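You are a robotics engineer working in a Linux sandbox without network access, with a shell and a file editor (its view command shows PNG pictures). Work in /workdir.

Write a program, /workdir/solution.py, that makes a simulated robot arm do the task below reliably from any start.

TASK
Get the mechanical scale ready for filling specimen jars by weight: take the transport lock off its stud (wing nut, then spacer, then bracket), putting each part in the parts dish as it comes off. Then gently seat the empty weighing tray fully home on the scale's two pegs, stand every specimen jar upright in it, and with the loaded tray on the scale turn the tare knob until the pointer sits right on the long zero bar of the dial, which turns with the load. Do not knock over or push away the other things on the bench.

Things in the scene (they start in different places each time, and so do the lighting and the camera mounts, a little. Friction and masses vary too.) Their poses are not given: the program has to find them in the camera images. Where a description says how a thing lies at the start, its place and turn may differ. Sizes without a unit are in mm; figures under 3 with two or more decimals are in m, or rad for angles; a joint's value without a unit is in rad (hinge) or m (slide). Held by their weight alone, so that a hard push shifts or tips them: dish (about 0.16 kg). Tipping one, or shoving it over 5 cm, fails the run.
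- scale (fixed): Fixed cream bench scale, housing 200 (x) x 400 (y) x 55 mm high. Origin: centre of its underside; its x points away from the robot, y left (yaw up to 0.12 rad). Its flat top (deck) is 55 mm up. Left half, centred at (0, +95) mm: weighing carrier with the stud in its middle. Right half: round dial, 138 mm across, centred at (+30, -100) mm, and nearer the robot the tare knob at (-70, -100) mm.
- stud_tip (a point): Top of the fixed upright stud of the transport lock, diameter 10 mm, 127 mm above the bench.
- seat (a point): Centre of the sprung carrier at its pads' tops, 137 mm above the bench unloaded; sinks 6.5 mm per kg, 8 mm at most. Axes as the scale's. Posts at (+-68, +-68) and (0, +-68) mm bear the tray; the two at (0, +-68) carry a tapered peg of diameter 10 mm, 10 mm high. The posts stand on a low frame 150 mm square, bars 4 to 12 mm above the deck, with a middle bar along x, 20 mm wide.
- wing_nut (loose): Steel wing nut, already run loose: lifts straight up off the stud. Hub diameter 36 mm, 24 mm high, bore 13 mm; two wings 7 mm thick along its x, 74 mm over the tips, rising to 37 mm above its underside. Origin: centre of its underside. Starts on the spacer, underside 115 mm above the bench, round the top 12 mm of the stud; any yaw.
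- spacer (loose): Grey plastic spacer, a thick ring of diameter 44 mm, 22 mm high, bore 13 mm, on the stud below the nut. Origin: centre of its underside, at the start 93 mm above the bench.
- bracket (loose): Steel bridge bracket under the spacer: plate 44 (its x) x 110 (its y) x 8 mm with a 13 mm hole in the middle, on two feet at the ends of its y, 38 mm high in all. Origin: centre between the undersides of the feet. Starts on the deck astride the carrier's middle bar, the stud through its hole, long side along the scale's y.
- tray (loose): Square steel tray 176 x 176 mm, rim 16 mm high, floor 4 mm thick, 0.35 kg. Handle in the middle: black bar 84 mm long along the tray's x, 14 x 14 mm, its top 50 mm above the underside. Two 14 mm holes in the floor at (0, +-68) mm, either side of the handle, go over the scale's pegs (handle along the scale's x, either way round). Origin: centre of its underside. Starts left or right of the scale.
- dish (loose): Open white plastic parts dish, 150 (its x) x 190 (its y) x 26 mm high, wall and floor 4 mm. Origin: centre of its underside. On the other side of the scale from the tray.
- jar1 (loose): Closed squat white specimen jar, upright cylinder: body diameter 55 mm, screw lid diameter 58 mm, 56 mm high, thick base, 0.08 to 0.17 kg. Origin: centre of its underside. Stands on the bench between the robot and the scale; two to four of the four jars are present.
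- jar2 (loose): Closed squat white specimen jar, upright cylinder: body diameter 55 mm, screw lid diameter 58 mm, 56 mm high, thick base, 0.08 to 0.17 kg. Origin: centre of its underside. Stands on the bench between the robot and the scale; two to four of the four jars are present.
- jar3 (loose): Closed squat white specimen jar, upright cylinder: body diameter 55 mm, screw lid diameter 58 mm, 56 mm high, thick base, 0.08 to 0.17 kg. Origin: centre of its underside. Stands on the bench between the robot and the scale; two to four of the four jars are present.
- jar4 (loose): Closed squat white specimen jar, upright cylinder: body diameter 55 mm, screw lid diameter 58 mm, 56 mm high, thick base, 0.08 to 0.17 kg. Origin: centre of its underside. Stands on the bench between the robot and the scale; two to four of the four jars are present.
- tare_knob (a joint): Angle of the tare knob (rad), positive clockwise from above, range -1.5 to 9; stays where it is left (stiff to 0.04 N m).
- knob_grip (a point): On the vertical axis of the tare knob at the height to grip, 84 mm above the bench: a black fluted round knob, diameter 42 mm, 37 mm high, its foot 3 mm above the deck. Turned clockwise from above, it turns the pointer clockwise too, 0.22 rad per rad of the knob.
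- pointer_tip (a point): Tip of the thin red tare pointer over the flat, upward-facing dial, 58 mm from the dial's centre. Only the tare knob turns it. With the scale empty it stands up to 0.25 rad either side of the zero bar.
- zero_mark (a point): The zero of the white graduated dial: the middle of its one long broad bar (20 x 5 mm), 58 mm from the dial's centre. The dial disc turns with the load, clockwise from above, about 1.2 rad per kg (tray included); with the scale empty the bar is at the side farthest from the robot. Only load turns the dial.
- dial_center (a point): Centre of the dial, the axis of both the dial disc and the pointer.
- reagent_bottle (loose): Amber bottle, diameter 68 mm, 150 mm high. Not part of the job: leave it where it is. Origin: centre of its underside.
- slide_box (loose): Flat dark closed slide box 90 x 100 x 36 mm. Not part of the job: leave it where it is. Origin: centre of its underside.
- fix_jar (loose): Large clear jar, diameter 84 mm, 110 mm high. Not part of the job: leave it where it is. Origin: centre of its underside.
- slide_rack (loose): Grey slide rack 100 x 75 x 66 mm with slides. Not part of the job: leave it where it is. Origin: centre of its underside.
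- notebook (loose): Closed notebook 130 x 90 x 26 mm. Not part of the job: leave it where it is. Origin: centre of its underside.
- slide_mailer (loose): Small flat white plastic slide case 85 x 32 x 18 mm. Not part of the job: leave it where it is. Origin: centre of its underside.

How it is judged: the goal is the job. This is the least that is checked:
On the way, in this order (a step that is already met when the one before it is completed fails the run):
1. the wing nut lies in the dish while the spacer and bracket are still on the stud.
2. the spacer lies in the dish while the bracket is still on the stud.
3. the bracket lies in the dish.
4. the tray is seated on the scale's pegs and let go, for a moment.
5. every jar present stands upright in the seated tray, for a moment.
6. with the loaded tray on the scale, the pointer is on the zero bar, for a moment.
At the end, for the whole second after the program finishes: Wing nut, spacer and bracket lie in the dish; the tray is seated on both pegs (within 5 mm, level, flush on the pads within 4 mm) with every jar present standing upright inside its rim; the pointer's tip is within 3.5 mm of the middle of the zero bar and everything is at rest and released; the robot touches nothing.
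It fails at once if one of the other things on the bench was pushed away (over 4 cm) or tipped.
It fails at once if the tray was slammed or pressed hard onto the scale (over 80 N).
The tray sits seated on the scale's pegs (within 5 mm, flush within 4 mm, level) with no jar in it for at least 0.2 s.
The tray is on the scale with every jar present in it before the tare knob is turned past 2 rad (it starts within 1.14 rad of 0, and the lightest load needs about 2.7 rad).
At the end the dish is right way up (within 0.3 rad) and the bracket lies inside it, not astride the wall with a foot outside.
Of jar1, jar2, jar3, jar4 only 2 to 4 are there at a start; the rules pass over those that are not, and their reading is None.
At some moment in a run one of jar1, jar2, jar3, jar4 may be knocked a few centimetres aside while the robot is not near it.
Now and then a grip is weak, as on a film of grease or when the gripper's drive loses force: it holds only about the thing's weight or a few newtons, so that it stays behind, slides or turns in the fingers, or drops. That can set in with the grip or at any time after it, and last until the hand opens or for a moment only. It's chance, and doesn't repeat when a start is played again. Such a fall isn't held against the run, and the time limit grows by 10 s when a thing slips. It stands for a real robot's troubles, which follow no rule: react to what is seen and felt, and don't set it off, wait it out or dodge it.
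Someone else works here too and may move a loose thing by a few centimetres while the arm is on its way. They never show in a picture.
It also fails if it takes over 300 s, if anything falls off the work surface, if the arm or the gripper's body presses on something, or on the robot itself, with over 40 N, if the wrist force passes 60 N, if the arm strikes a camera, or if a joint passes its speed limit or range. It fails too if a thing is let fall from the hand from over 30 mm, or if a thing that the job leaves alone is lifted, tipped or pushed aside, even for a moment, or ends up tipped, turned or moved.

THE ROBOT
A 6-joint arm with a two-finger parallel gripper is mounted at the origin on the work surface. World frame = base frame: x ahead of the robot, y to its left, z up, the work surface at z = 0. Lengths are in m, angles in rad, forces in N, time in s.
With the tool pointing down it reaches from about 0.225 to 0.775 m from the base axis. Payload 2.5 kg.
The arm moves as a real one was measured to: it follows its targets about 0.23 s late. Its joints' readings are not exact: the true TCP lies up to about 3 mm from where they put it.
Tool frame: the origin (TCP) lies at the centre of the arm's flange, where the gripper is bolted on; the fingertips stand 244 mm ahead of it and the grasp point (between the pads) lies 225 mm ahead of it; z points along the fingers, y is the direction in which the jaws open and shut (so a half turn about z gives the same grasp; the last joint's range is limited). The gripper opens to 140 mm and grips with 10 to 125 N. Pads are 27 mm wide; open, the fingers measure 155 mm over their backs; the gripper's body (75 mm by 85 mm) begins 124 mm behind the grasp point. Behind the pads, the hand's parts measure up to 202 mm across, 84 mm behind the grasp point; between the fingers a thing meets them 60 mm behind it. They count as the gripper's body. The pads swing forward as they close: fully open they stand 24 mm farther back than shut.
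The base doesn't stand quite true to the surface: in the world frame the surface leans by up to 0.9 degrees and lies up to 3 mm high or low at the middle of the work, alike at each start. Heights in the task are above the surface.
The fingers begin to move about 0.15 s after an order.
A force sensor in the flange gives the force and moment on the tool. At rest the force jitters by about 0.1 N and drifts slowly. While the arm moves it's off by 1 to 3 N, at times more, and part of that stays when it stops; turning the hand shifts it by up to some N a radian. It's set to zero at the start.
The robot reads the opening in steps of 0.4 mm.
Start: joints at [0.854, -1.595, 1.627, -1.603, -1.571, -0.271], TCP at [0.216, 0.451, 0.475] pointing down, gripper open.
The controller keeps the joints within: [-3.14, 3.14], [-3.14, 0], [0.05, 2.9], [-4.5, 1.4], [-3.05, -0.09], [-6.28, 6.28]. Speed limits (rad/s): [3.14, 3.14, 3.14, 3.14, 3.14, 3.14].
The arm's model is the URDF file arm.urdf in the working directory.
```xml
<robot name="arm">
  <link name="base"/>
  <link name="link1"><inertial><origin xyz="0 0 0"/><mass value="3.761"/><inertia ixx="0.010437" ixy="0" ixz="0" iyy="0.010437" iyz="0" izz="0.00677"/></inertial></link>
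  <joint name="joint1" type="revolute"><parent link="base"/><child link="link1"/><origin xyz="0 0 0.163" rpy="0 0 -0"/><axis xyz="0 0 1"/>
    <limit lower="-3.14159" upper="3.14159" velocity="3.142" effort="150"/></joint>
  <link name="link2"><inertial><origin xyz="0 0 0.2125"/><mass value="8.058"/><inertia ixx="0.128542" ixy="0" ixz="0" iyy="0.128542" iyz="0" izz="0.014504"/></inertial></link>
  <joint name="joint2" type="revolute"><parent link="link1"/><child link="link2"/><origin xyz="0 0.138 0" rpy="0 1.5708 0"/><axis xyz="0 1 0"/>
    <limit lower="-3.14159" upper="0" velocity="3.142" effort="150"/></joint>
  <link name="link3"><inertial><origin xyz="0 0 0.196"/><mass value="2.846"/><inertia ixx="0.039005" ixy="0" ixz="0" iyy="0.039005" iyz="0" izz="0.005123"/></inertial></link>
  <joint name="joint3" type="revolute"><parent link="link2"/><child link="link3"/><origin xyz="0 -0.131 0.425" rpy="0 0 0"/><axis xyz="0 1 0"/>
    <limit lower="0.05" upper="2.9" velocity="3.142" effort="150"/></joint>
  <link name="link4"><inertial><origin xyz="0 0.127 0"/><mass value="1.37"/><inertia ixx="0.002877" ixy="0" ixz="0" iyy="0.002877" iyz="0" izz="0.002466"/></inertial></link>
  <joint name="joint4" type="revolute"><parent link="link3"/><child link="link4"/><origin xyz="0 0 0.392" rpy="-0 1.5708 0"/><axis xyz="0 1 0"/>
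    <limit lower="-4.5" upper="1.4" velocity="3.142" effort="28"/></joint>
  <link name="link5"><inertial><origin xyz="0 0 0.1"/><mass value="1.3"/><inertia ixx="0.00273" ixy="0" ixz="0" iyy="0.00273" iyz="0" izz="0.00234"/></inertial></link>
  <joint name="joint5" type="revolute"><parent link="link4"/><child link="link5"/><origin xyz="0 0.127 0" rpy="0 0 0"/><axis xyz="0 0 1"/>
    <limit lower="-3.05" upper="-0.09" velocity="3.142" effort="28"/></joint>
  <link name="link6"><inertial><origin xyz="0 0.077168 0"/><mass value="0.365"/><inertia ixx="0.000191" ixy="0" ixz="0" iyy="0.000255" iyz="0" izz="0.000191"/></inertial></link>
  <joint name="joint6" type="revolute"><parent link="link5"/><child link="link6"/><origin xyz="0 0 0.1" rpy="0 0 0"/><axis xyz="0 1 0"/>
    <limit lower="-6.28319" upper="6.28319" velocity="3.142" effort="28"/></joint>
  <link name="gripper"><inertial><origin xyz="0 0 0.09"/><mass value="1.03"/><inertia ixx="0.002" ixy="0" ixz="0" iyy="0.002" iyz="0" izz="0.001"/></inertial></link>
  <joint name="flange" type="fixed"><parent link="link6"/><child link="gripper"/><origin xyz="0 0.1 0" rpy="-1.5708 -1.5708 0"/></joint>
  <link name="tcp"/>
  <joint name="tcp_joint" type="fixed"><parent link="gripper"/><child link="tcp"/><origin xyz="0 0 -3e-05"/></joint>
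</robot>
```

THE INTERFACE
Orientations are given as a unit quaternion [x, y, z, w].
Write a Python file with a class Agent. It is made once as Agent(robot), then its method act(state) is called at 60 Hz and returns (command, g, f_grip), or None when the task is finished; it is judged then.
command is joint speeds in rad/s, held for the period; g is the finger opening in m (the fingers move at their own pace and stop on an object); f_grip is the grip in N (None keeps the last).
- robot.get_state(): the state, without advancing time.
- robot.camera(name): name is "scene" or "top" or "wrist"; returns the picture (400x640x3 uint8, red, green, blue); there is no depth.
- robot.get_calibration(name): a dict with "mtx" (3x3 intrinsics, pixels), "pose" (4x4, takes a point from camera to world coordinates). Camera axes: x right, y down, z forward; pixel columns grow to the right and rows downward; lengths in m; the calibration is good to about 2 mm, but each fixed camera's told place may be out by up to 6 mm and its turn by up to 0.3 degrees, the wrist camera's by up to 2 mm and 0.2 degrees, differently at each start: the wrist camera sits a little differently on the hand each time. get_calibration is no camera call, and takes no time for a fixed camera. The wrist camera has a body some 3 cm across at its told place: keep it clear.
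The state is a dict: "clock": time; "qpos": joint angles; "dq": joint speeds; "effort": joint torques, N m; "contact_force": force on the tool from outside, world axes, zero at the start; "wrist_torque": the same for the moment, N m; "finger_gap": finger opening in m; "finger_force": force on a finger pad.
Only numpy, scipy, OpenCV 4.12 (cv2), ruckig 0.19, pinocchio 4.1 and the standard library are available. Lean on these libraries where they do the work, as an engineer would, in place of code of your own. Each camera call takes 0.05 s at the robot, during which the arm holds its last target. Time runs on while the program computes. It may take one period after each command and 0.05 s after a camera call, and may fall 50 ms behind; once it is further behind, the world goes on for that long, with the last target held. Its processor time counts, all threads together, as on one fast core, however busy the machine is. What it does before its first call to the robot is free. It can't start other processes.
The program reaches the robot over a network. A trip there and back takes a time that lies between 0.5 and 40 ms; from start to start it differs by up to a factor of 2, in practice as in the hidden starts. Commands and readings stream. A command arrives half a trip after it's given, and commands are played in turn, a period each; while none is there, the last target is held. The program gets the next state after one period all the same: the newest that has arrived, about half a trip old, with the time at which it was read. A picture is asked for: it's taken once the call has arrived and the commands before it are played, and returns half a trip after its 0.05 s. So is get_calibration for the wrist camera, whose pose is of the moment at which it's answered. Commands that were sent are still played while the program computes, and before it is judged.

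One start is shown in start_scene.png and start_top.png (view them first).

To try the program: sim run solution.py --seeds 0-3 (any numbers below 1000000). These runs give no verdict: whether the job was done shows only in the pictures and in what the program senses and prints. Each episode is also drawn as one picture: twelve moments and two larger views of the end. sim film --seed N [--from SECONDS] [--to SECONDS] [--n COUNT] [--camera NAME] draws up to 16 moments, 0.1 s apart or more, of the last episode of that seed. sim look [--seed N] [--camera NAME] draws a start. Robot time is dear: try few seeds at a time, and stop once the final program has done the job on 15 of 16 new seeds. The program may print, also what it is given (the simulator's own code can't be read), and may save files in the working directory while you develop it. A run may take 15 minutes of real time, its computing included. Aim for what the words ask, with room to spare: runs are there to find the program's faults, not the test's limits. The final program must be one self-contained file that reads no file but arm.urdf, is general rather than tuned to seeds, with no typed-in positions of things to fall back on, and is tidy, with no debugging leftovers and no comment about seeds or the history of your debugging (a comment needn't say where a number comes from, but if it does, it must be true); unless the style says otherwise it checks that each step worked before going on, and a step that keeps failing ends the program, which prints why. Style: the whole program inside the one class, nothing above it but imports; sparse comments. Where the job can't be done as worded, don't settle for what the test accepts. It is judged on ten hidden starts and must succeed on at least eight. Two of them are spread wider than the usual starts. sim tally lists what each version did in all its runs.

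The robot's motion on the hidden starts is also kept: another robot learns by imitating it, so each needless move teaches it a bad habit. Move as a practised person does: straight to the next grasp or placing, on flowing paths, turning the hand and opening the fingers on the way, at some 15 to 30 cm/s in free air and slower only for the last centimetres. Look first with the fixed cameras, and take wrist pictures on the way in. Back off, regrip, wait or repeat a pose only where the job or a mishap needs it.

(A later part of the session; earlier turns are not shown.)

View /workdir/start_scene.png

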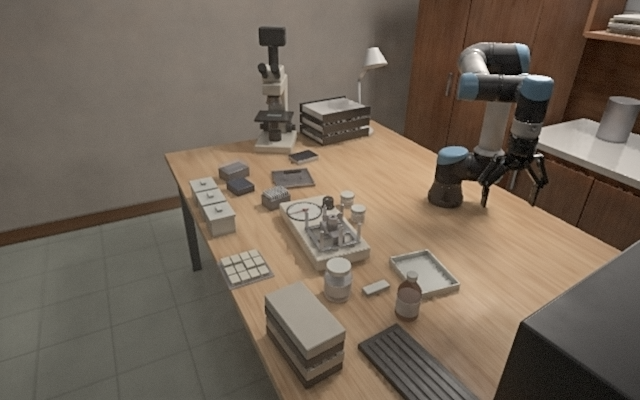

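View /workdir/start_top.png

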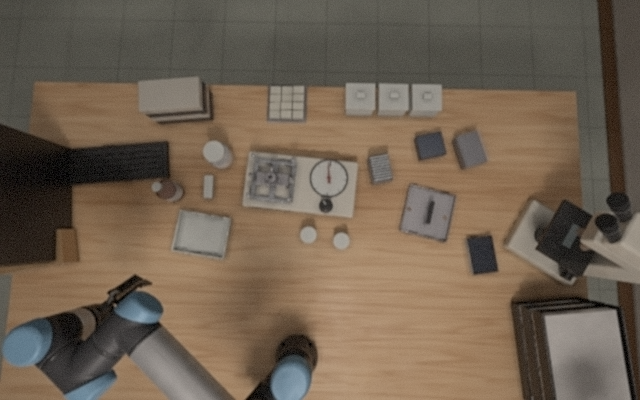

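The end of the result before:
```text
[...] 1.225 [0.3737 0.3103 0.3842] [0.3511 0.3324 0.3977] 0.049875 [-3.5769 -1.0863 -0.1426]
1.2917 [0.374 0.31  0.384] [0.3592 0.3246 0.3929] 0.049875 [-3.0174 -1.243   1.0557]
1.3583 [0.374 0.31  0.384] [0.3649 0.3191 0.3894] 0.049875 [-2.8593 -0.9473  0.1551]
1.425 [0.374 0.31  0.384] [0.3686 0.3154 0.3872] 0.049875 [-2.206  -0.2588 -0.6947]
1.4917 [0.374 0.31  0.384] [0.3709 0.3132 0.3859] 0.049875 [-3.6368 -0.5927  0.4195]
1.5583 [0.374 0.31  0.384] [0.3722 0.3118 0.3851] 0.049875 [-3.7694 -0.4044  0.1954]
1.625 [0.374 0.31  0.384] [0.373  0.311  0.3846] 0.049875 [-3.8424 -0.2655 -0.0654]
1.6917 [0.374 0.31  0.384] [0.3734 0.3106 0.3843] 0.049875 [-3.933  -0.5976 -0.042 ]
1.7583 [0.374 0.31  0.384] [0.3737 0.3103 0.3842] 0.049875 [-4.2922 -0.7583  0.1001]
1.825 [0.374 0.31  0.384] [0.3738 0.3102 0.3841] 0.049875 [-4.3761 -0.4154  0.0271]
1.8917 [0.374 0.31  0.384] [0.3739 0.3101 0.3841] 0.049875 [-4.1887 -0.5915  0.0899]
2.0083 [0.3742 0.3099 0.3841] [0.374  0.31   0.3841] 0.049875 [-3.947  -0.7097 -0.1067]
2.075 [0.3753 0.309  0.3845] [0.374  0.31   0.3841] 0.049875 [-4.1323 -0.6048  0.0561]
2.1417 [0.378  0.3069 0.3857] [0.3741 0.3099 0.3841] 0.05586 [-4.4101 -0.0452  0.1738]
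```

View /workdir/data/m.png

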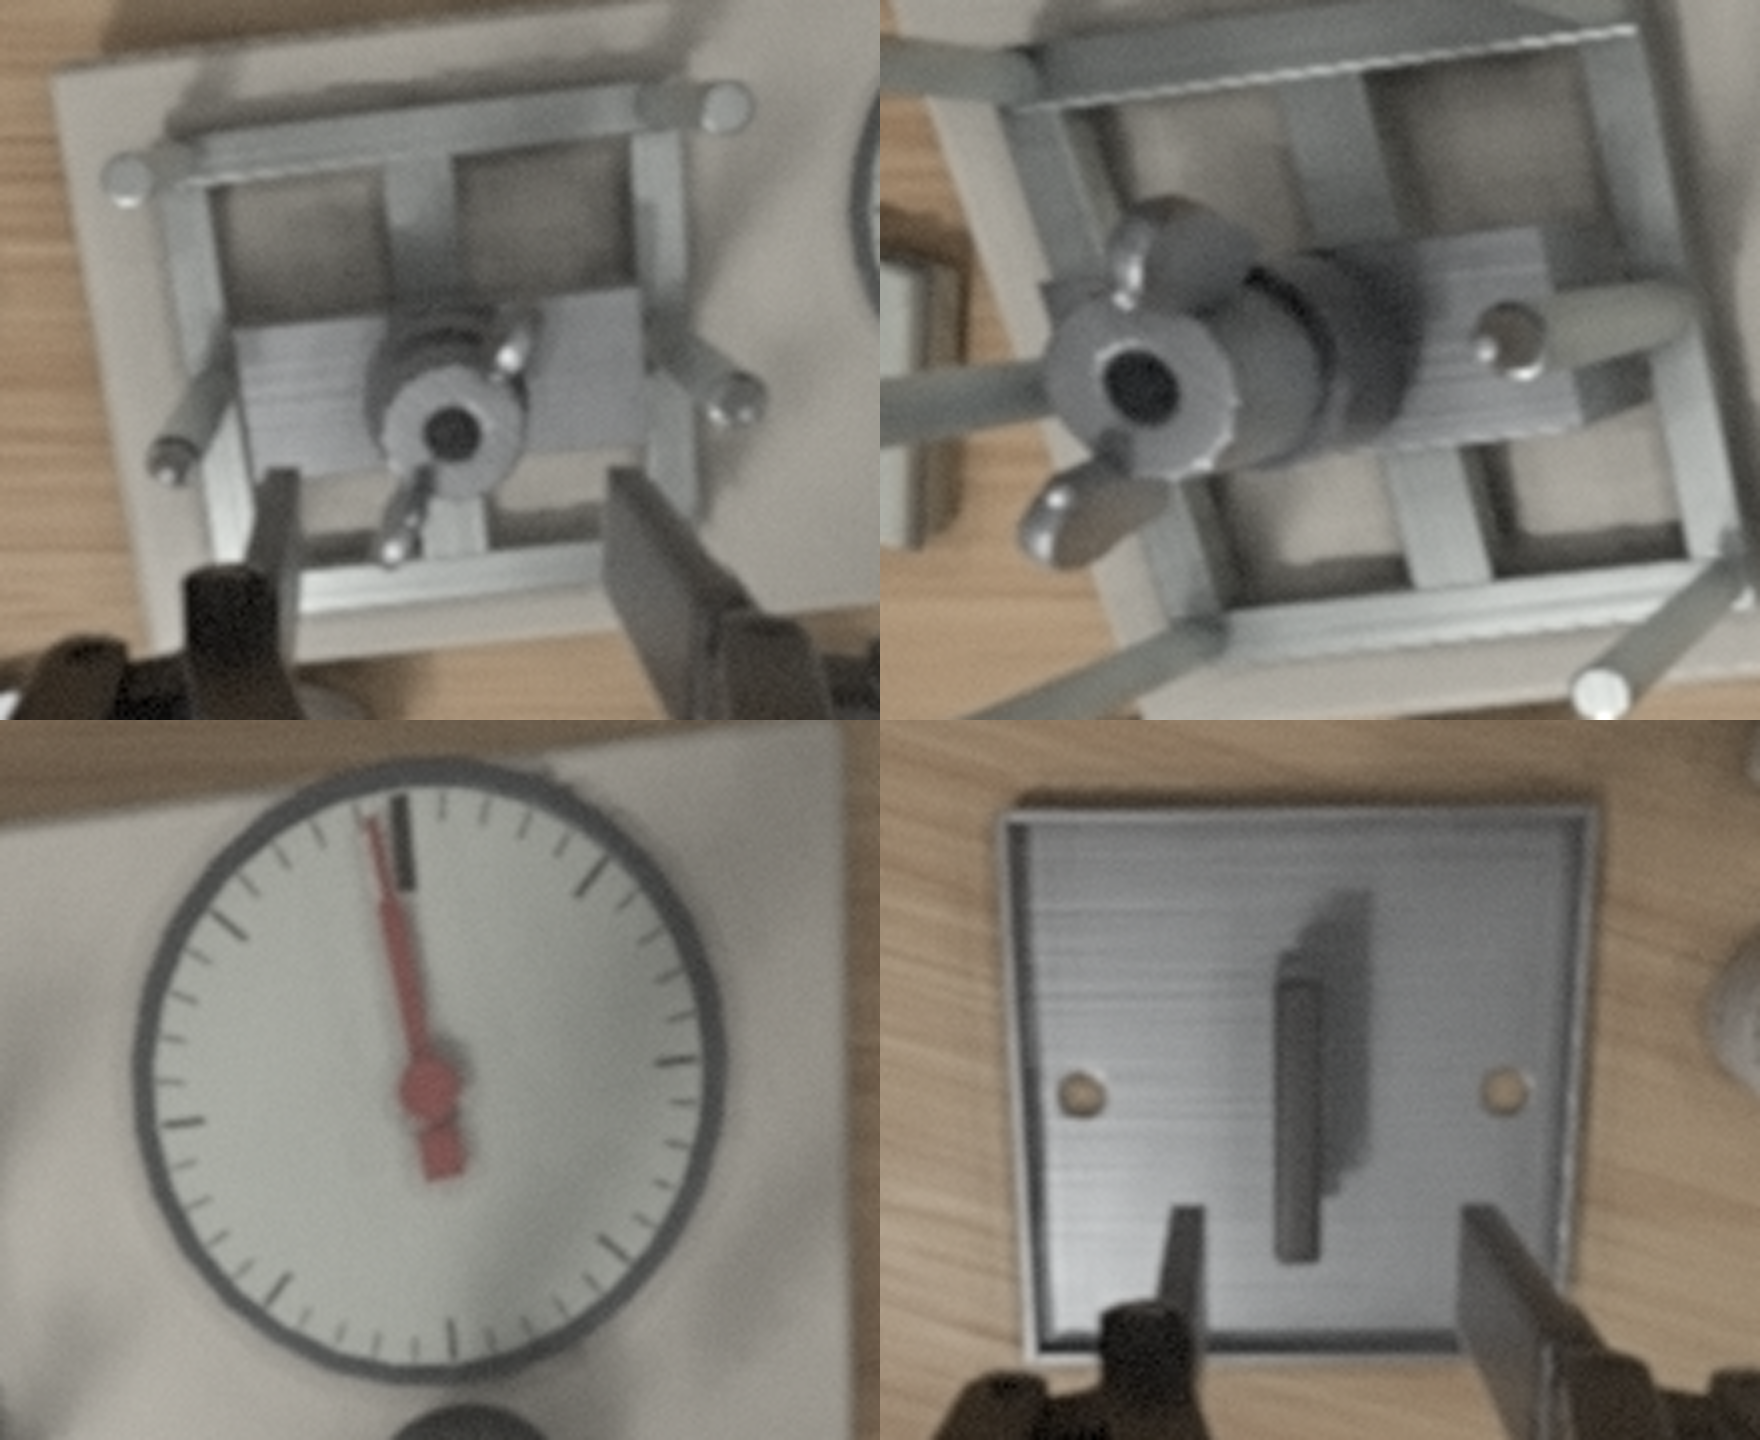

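```bash
cd /workdir; cat > dev/geo.py <<'E'
import cv2,numpy as np,pickle,pinocchio as pin
from scipy.optimize import least_squares
np.set_printoptions(precision=2,suppress=True,linewidth=170)
L,P=pickle.load(open('data/p1.pkl','rb'))
m=pin.buildModelFromUrdf('arm.urdf');D=m.createData()
def fk(q):
    pin.framesForwardKinematics(m,D,q);return D.oMf[m.getFrameId('tcp')].homogeneous.copy()
K=P[2]['cal']['mtx'];M=np.linalg.inv(fk(P[3]['st']['qpos']))@P[3]['cal']['pose']
def proj(T,p):
    c=(p-T[:3,3])@T[:3,:3]@K.T;return c[:,:2]/c[:,2:]
def chans(im):
    f=cv2.GaussianBlur(im.astype('f4'),(0,0),.7);return f[...,0]-1.1*f[...,2],f[...,1]
def circ(c,r,z,n=48):
    a=np.arange(n)*2*np.pi/n;N=np.c_[np.cos(a),np.sin(a),0*a];return np.r_[c,z]+r*N,N
def rect(a,b,z,n=16):
    t=np.linspace(-.88,.88,n);o=np.ones(n)
    p=np.r_[np.c_[o,t],np.c_[-o,t],np.c_[t,o],np.c_[t,-o]];N=np.c_[np.trunc(p),0*p[:,0]]
    return np.c_[p*[a/2,b/2],z+0*p[:,0]],N
def tf(x,p,N):
    R=pin.rpy.rpyToMatrix(*(x[4:6] if len(x)>4 else (0,0)),x[3]);return p@R.T+x[:3],N@R.T
def search(ch,T,p,N,reach):
    u=proj(T,p);t=proj(T,p+1e-3*np.cross([0,0,1],N))-u;n=np.c_[-t[:,1],t[:,0]];n/=np.linalg.norm(n,axis=1)[:,None]
    s=np.arange(-reach,reach+.1,.5);g=(u[:,None]+n[:,None]*s[:,None]).astype('f4')
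    pr=cv2.remap(ch,g,None,cv2.INTER_CUBIC,borderValue=np.nan);d=np.nan_to_num(pr[:,2:]-pr[:,:-2]);k=d[:,1:-1].argmax(1)+1;i=np.arange(len(k))
    a,b,c=d[i,k-1],d[i,k],d[i,k+1];o=s[k+1]+.25*(a-c)/np.minimum(a-2*b+c,-1e-6)
    ok=(b>3.5)&(b>=a)&(b>=c)&~((u[:,1]>210)&(abs(u[:,0]-350)<70+(u[:,1]-210)*1.3))
    return u+n*o[:,None],n,ok
def cam(i,dt=0,c=np.zeros(6)):
    st=P[i]['st'];return fk(st['qpos']+dt*st['dq'])@M@pin.SE3(pin.exp3(c[3:]),c[:3]).homogeneous
def box(i,x,a,b,h,dt=0,c=np.zeros(6)):
    T=cam(i,dt,c);C=chans(P[i]['im']);x=np.array(x,float)
    for reach in (14,6,3):
        p,N=rect(a,b,h) if b else circ([0,0],a,h)
        w,n=tf(x,p,N);vis=((T[:3,3]-w)*n).sum(1)>0
        if b:p[vis,2]=0
        else:p,N=p[~vis],N[~vis]
        u,n,ok=search(C[0],T,*tf(x,p,N),reach)
        r=least_squares(lambda x:((proj(T,tf(x,p,N)[0])-u)*n).sum(1)[ok],x,loss='cauchy',f_scale=reach/6,x_scale=.01);x=r.x
    return x*1e3,ok.sum(),np.median(abs(r.fun)).round(2)
if __name__=='__main__':
  def mod(g):
    return [(circ([.03,-.1],g[0],g[1]),1,-1),(circ([.03,-.1],g[2],g[3]),1,1),(circ([0,.095],g[4],.139,16),1,1),(rect(g[5],g[6],.055,24),0,1),(circ([-.07,-.1],g[7],.095,24),1,1)]
  x=np.r_[.62,.034,0,.11,0,0, .069,.06,.075,.06,.0065,.2,.4,.021,np.zeros(6)]
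  for reach in (14,8,5,3,3):
    obs=[]
    for i in range(4,11):
        T=cam(i,0,x[14:]);C=chans(P[i]['im'])
        for j,((p,N),ch,sg) in enumerate(mod(x[6:14])):
            w,n=tf(x[:6],p,N);u,nn,ok=search(C[ch]*sg,T,w,n,reach)
            if j in(1,3,4): ok&=((T[:3,3]-w)*n).sum(1)<0
            obs.append((i,j,u,nn,ok))
    def res(x,split=False):
        md=[tf(x[:6],*k[0])[0] for k in mod(x[6:14])];Ts={i:cam(i,0,x[14:]) for i in range(4,11)}
        r=[((proj(Ts[i],md[j])-u)*n).sum(1)[ok] for i,j,u,n,ok in obs]
        return r if split else np.concatenate(r+[x[14:]*200])
    x=least_squares(res,x,loss='cauchy',f_scale=reach/6,x_scale=.01).x;print(x*1e3)
  for o,r in zip(obs,res(x,1)):print(o[:2],len(r),np.round(np.median(abs(r)),2) if len(r) else '',end=' | ')
  c=x[14:];print()
  for i in (2,3,4,5,6,13):print('tray',i,box(i,[.374,.31,0,.3],.176,.176,.016,0,c))
  for i in (19,23):print('dish',i,box(i,[.462,-.38,0,0],.15,.19,.026,0,c))
  for i in (16,17,18,20,21,22):print('dish',i,[box(i,[.462,-.38,0,0],.15,.19,.026,dt,c)[0] for dt in (0,-.025,-.05)])
  for i in (3,7,12,13,17):print('jar',i,box(i,[.434,.012,0,0],.029,0,.056,0,c))
  out=[]
  for im in (P[2]['im'],pickle.load(open('data/s1.pkl','rb'))['wrist'][0]):
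    o=cv2.resize(im[200:300,180:520,::-1],None,fx=5,fy=5,interpolation=cv2.INTER_CUBIC);o=cv2.convertScaleAbs(o,alpha=1.6)
    pts=np.array([[a,b,z] for a in(-.0135,.0135) for b in(-.0775,-.07,.07,.0775) for z in (.22,.155)])
    for cc,col in((c,(0,255,0)),(c*0,(0,0,255))):
      for u in proj(M@pin.SE3(pin.exp3(cc[3:]),cc[:3]).homogeneous,pts):cv2.circle(o,tuple(((u-[180,200]+.5)*5).astype(int).tolist()),2,col,-1)
    out.append(o)
  cv2.imwrite('data/m.png',np.vstack(out))
E
python3 dev/geo.py
```

View /workdir/data/m.png

```text
[627.28  27.31  -4.21 109.08 -13.95  -9.81  63.48  61.43  68.78  61.86   5.   198.99 399.57  19.64   0.9   -1.12  -0.26   1.41  -0.53   9.21]
[627.15  27.33  -3.92 109.38 -14.72  -7.51  63.72  61.35  68.77  62.15   6.46 198.73 399.32  20.45   0.85  -1.05  -0.28   1.45  -0.25   8.81]
[627.17  27.27  -4.26 109.37 -14.3   -6.63  63.74  61.56  68.8   62.42   6.28 198.89 399.66  20.6    0.84  -1.03  -0.25   1.68  -0.24   8.73]
[627.16  27.24  -4.47 109.3  -14.05  -6.04  63.76  61.68  68.82  62.55   6.08 199.01 399.88  20.56   0.84  -1.04  -0.23   1.77  -0.25   8.7 ]
[627.16  27.24  -4.49 109.5  -13.97  -6.06  63.75  61.73  68.8   62.63   6.06 198.97 399.91  20.59   0.84  -1.11  -0.24   1.56  -0.21   8.55]
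(4, 0) 48 0.09 | (4, 1) 29 0.2 | (4, 2) 16 0.7 | (4, 3) 70 0.15 | (4, 4) 12 0.15 | (5, 0) 48 0.17 | (5, 1) 29 0.09 | (5, 2) 11 0.47 | (5, 3) 68 0.2 | (5, 4) 12 0.37 | (6, 0) 0  | (6, 1) 0  | (6, 2) 0  | (6, 3) 39 0.21 | (6, 4) 0  | (7, 0) 37 0.19 | (7, 1) 20 0.22 | (7, 2) 0  | (7, 3) 68 0.14 | (7, 4) 13 0.36 | (8, 0) 27 0.21 | (8, 1) 13 0.23 | (8, 2) 9 0.47 | (8, 3) 33 0.27 | (8, 4) 0  | (9, 0) 32 0.18 | (9, 1) 19 0.36 | (9, 2) 0  | (9, 3) 41 0.24 | (9, 4) 1 0.32 | (10, 0) 48 0.25 | (10, 1) 48 0.41 | (10, 2) 11 1.66 | (10, 3) 75 0.36 | (10, 4) 2 0.62 | 
tray 2 (array([383.36, 306.62, -13.97, 295.56]), np.int64(41), np.float64(0.23))
tray 3 (array([378.16, 312.37,  -3.57, 301.03]), np.int64(39), np.float64(0.07))
tray 4 (array([  724.53,   277.04,   412.27, -2840.82]), np.int64(0), np.float64(nan))
tray 5 (array([635.18,  26.7 , 399.96, 299.68]), np.int64(0), np.float64(nan))
tray 6 (array([372.68, 314.41, -12.78, 299.09]), np.int64(41), np.float64(0.14))
tray 13 (array([374.77, 321.75,  -5.32, 299.68]), np.int64(42), np.float64(0.16))
dish 19 (array([ 469.2 , -391.  ,    4.4 ,   -7.68]), np.int64(39), np.float64(0.11))
dish 23 (array([ 469.07, -390.74,    4.59,   -7.34]), np.int64(37), np.float64(0.12))
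dish 16 [array([    1472.55, 31546327.69,     1049.26,    -1618.4 ]), array([   593.23, 308334.93,    613.18,  -3141.61]), array([ 468.77, -389.72,    4.12,  -10.45])]
dish 17 [array([    1446.74, 30895467.49,      863.23,     -961.2 ]), array([    1531.01, 34972797.03,     1058.74,    -1598.98]), array([ 468.74, -391.41,    4.1 ,   -9.19])]
dish 18 [array([  160.77, -5687.2 ,   421.84,  3057.11]), array([  535.98, -1141.38,   327.12,  3044.03]), array([ 469.14, -390.85,    5.25,   -8.87])]
dish 20 [array([ 468.93, -391.1 ,    4.41,  -32.54]), array([ 469.09, -390.97,    4.39,  -20.09]), array([ 469.29, -390.84,    4.42,   -7.6 ])]
dish 21 [array([ 468.3 , -391.6 ,    4.21,  -95.51]), array([ 468.82, -391.26,    4.24,  -49.24]), array([ 469.35, -390.92,    4.4 ,   -6.17])]
dish 22 [array([ 468.26, -391.25,    5.87,  -95.64]), array([ 468.54, -391.1 ,    4.69,  -56.3 ]), array([ 469.11, -390.7 ,    4.65,  -12.62])]
jar 3 (array([ 446.12,  314.89,  275.27, 1466.59]), np.int64(0), np.float64(nan))
jar 7 (array([  503.83,    81.36,   252.97, -1300.03]), np.int64(0), np.float64(nan))
jar 12 (array([ 508.86,   27.79,  324.61, 1483.3 ]), np.int64(1), np.float64(0.0))
jar 13 (array([ 480.76,   29.54,  151.78, -673.16]), np.int64(0), np.float64(nan))
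jar 17 (array([  533.89,  -217.72,   274.06, -1537.51]), np.int64(0), np.float64(nan))
numpy/_core/fromnumeric.py:3860: RuntimeWarning: Mean of empty slice.
  return _methods._mean(a, axis=axis, dtype=dtype,
numpy/_core/_methods.py:144: RuntimeWarning: invalid value encountered in scalar divide
  ret = ret.dtype.type(ret / rcount)
```

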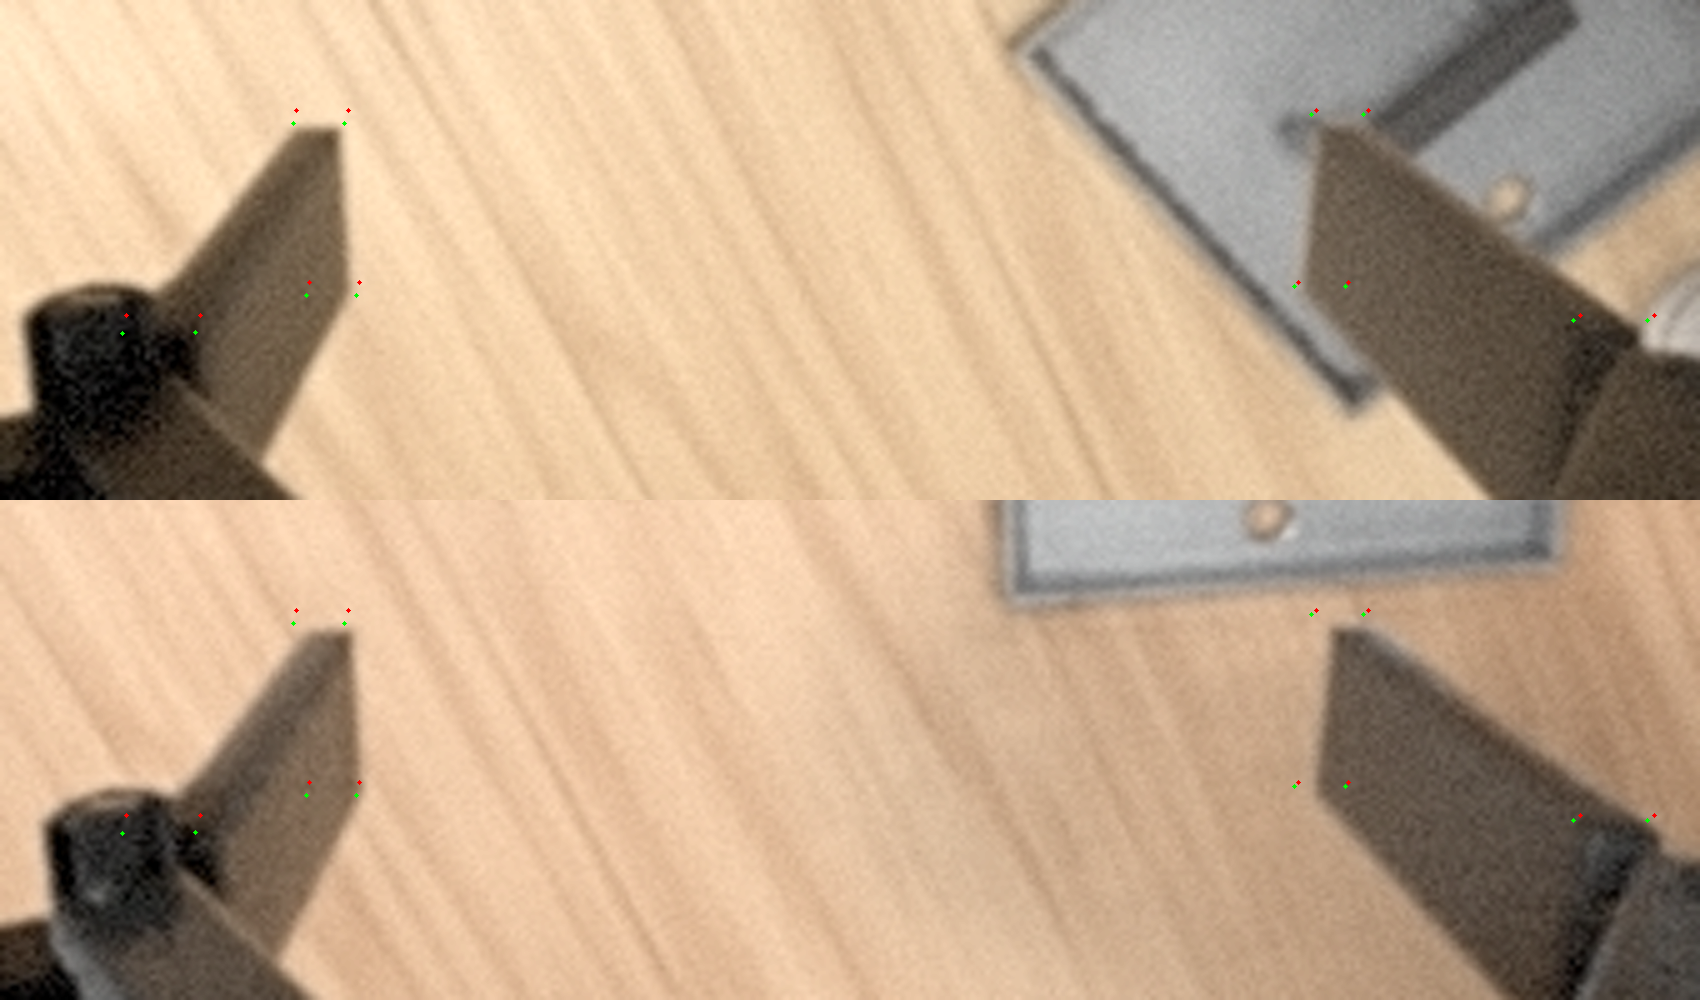

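```bash
cd /workdir; cat > dev/geo2.py <<'E'
from geo import *
def pr(T,p,k):
    c=(p-T[:3,3])@T[:3,:3];u=c[:,:2]/c[:,2:];r=np.minimum((u**2).sum(1)[:,None],2.5)
    return u*(1+k[0]+k[1]*r+k[2]*r*r)*K[0,0]+K[:2,2]+k[3:5]*100
import geo,sys
def models(x):
    g=x[6:14];s=x[:6]
    ms=[(circ([.03,-.1],g[0],g[1]),1,-1,0,s),(circ([.03,-.1],g[2],g[3]),1,1,1,s),(circ([0,.095],g[4],.139,16),1,1,0,s),(rect(g[5],g[6],.055,24),0,1,1,s),(circ([-.07,-.1],g[7],.095,24),1,1,1,s)]
    ms+=[(rect(.176,.176,.016),0,1,2,np.r_[x[25:29]]),(rect(.15,.19,.026),0,1,2,x[29:33])]
    ms+=[(circ([0,0],x[42],.056,24),0,1,1,np.r_[x[33+3*k:36+3*k],0]) for k in range(3)]
    return ms
x=np.r_[np.array([627.16,27.24,-4.49,109.5,-13.97,-6.06,63.75,61.73,68.8,62.63,6.06,198.97,399.91,20.59,0.84,-1.11,-0.24,1.56,-0.21,8.55])/1e3,0,0,0,0,0, .378,.312,-.004,.3, .469,-.391,.004,-.007, .434,.011,0, .472,-.077,0,.443,.174,0,.029]
Rb=pin.rpy.rpyToMatrix(-.013,-.007,0)
def W(pose,p,N):
    w,n=tf(pose,p,N)
    if len(pose)==4: w=(w-pose[:3])@Rb.T+pose[:3]
    return w,n
C={i:chans(P[i]['im']) for i in range(2,24)};ids=list(range(2,14))+[19,23]
for reach in (8,5,3,3):
    obs=[];geo.proj=lambda T,p:pr(T,p,x[20:25])
    for i in ids:
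        T=cam(i,0,x[14:20])
        for j,((p,N),ch,sg,mode,pose) in enumerate(models(x)):
            w,n=W(pose,p,N);vis=((T[:3,3]-w)*n).sum(1)>0;sc=np.ones((len(p),3))
            if mode==2: sc[vis,2]=0
            u,nn,ok=search(C[i][ch]*sg,T,*W(pose,p*sc,N),reach)
            if mode==1: ok&=~vis
            if ok.sum()>4:obs.append((i,j,u,nn,ok,sc))
    def res(x,split=False):
        md=models(x);Ts={i:cam(i,0,x[14:20]) for i in ids}
        r=[((pr(Ts[i],W(md[j][4],md[j][0][0]*sc,md[j][0][1])[0],x[20:25])-u)*n).sum(1)[ok] for i,j,u,n,ok,sc in obs]
        return r if split else np.concatenate(r+[x[14:20]*200,x[23:25]*100])
    r=least_squares(res,x,loss='cauchy',f_scale=reach/6,x_scale=.01);x=r.x;print(np.median(abs(r.fun)))
for a,b in((0,6),(6,14),(14,20),(20,25),(25,29),(29,33),(33,43)):print(x[a:b]*1e3)
for o,r in zip(obs,res(x,1)):print(o[:2],len(r),np.round(np.median(abs(r)),2),end=' | ')
E
PYTHONPATH=dev python3 dev/geo2.py
```

```text
Traceback (most recent call last):
  File "/workdir/dev/geo2.py", line 1, in <module>
    from geo import *
  File "/workdir/dev/geo.py", line 1, in <module>
    import cv2,numpy as np,pickle,pinocchio as pin
ModuleNotFoundError: No module named 'cv2'
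```

```bash
cd /workdir; python3 dev/geo2.py
```

```text
0.3528065132867634
0.3082859371101715
0.2772983204324861
0.2696453196826419
[627.26  27.14  -2.47 109.79 -13.53  -6.55]
[ 63.79  60.74  68.73  62.02   6.19 198.66 399.46  20.35]
[ 0.86 -0.8  -0.16  2.04 -1.39  8.33]
[-3.04 -2.6  -0.77 -3.02 -0.61]
[377.98 311.79  -3.9  301.88]
[ 469.28 -390.98    5.82   -7.65]
[439.61   4.44  -1.15 477.44 -86.69   0.01 449.24 168.87  -3.34  28.71]
(2, 5) 35 0.44 | (3, 5) 39 0.4 | (3, 7) 9 0.48 | (3, 9) 13 0.16 | (4, 0) 48 0.11 | (4, 1) 29 0.21 | (4, 2) 16 0.59 | (4, 3) 70 0.24 | (4, 4) 12 0.17 | (4, 5) 11 1.85 | (4, 6) 8 0.24 | (5, 0) 48 0.21 | (5, 1) 29 0.15 | (5, 2) 10 0.55 | (5, 3) 69 0.22 | (5, 4) 12 0.27 | (5, 6) 10 0.14 | (6, 3) 39 0.42 | (6, 5) 34 1.82 | (6, 9) 13 0.1 | (7, 0) 37 0.32 | (7, 1) 20 0.14 | (7, 3) 68 0.27 | (7, 4) 13 0.26 | (7, 5) 21 0.21 | (7, 6) 5 0.33 | (7, 7) 14 0.3 | (7, 8) 13 0.09 | (7, 9) 14 0.26 | (8, 0) 27 0.24 | (8, 1) 13 0.24 | (8, 2) 9 0.45 | (8, 3) 33 0.29 | (8, 5) 11 0.2 | (8, 7) 13 0.44 | (8, 9) 9 0.21 | (9, 0) 32 0.12 | (9, 1) 19 0.3 | (9, 3) 40 0.22 | (9, 8) 9 0.14 | (10, 0) 48 0.22 | (10, 1) 48 0.22 | (10, 2) 12 1.41 | (10, 3) 74 0.55 | (10, 5) 17 1.46 | (10, 6) 7 0.23 | (10, 9) 7 0.33 | (11, 0) 48 0.2 | (11, 1) 48 0.38 | (11, 2) 16 0.78 | (11, 3) 86 0.31 | (11, 4) 10 0.3 | (11, 5) 36 0.47 | (11, 6) 26 0.08 | (11, 9) 13 0.25 | (12, 0) 19 0.35 | (12, 1) 5 0.61 | (12, 2) 12 0.46 | (12, 3) 24 0.43 | (12, 4) 13 0.52 | (12, 5) 48 0.35 | (12, 6) 22 0.37 | (12, 7) 14 0.29 | (12, 8) 14 0.13 | (12, 9) 13 0.16 | (13, 0) 9 0.48 | (13, 3) 18 0.25 | (13, 4) 13 0.39 | (13, 5) 39 0.17 | (13, 8) 14 0.22 | (13, 9) 13 0.26 | (19, 0) 10 0.38 | (19, 6) 39 0.19 | (19, 8) 13 0.19 | (23, 6) 37 0.14 |
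```

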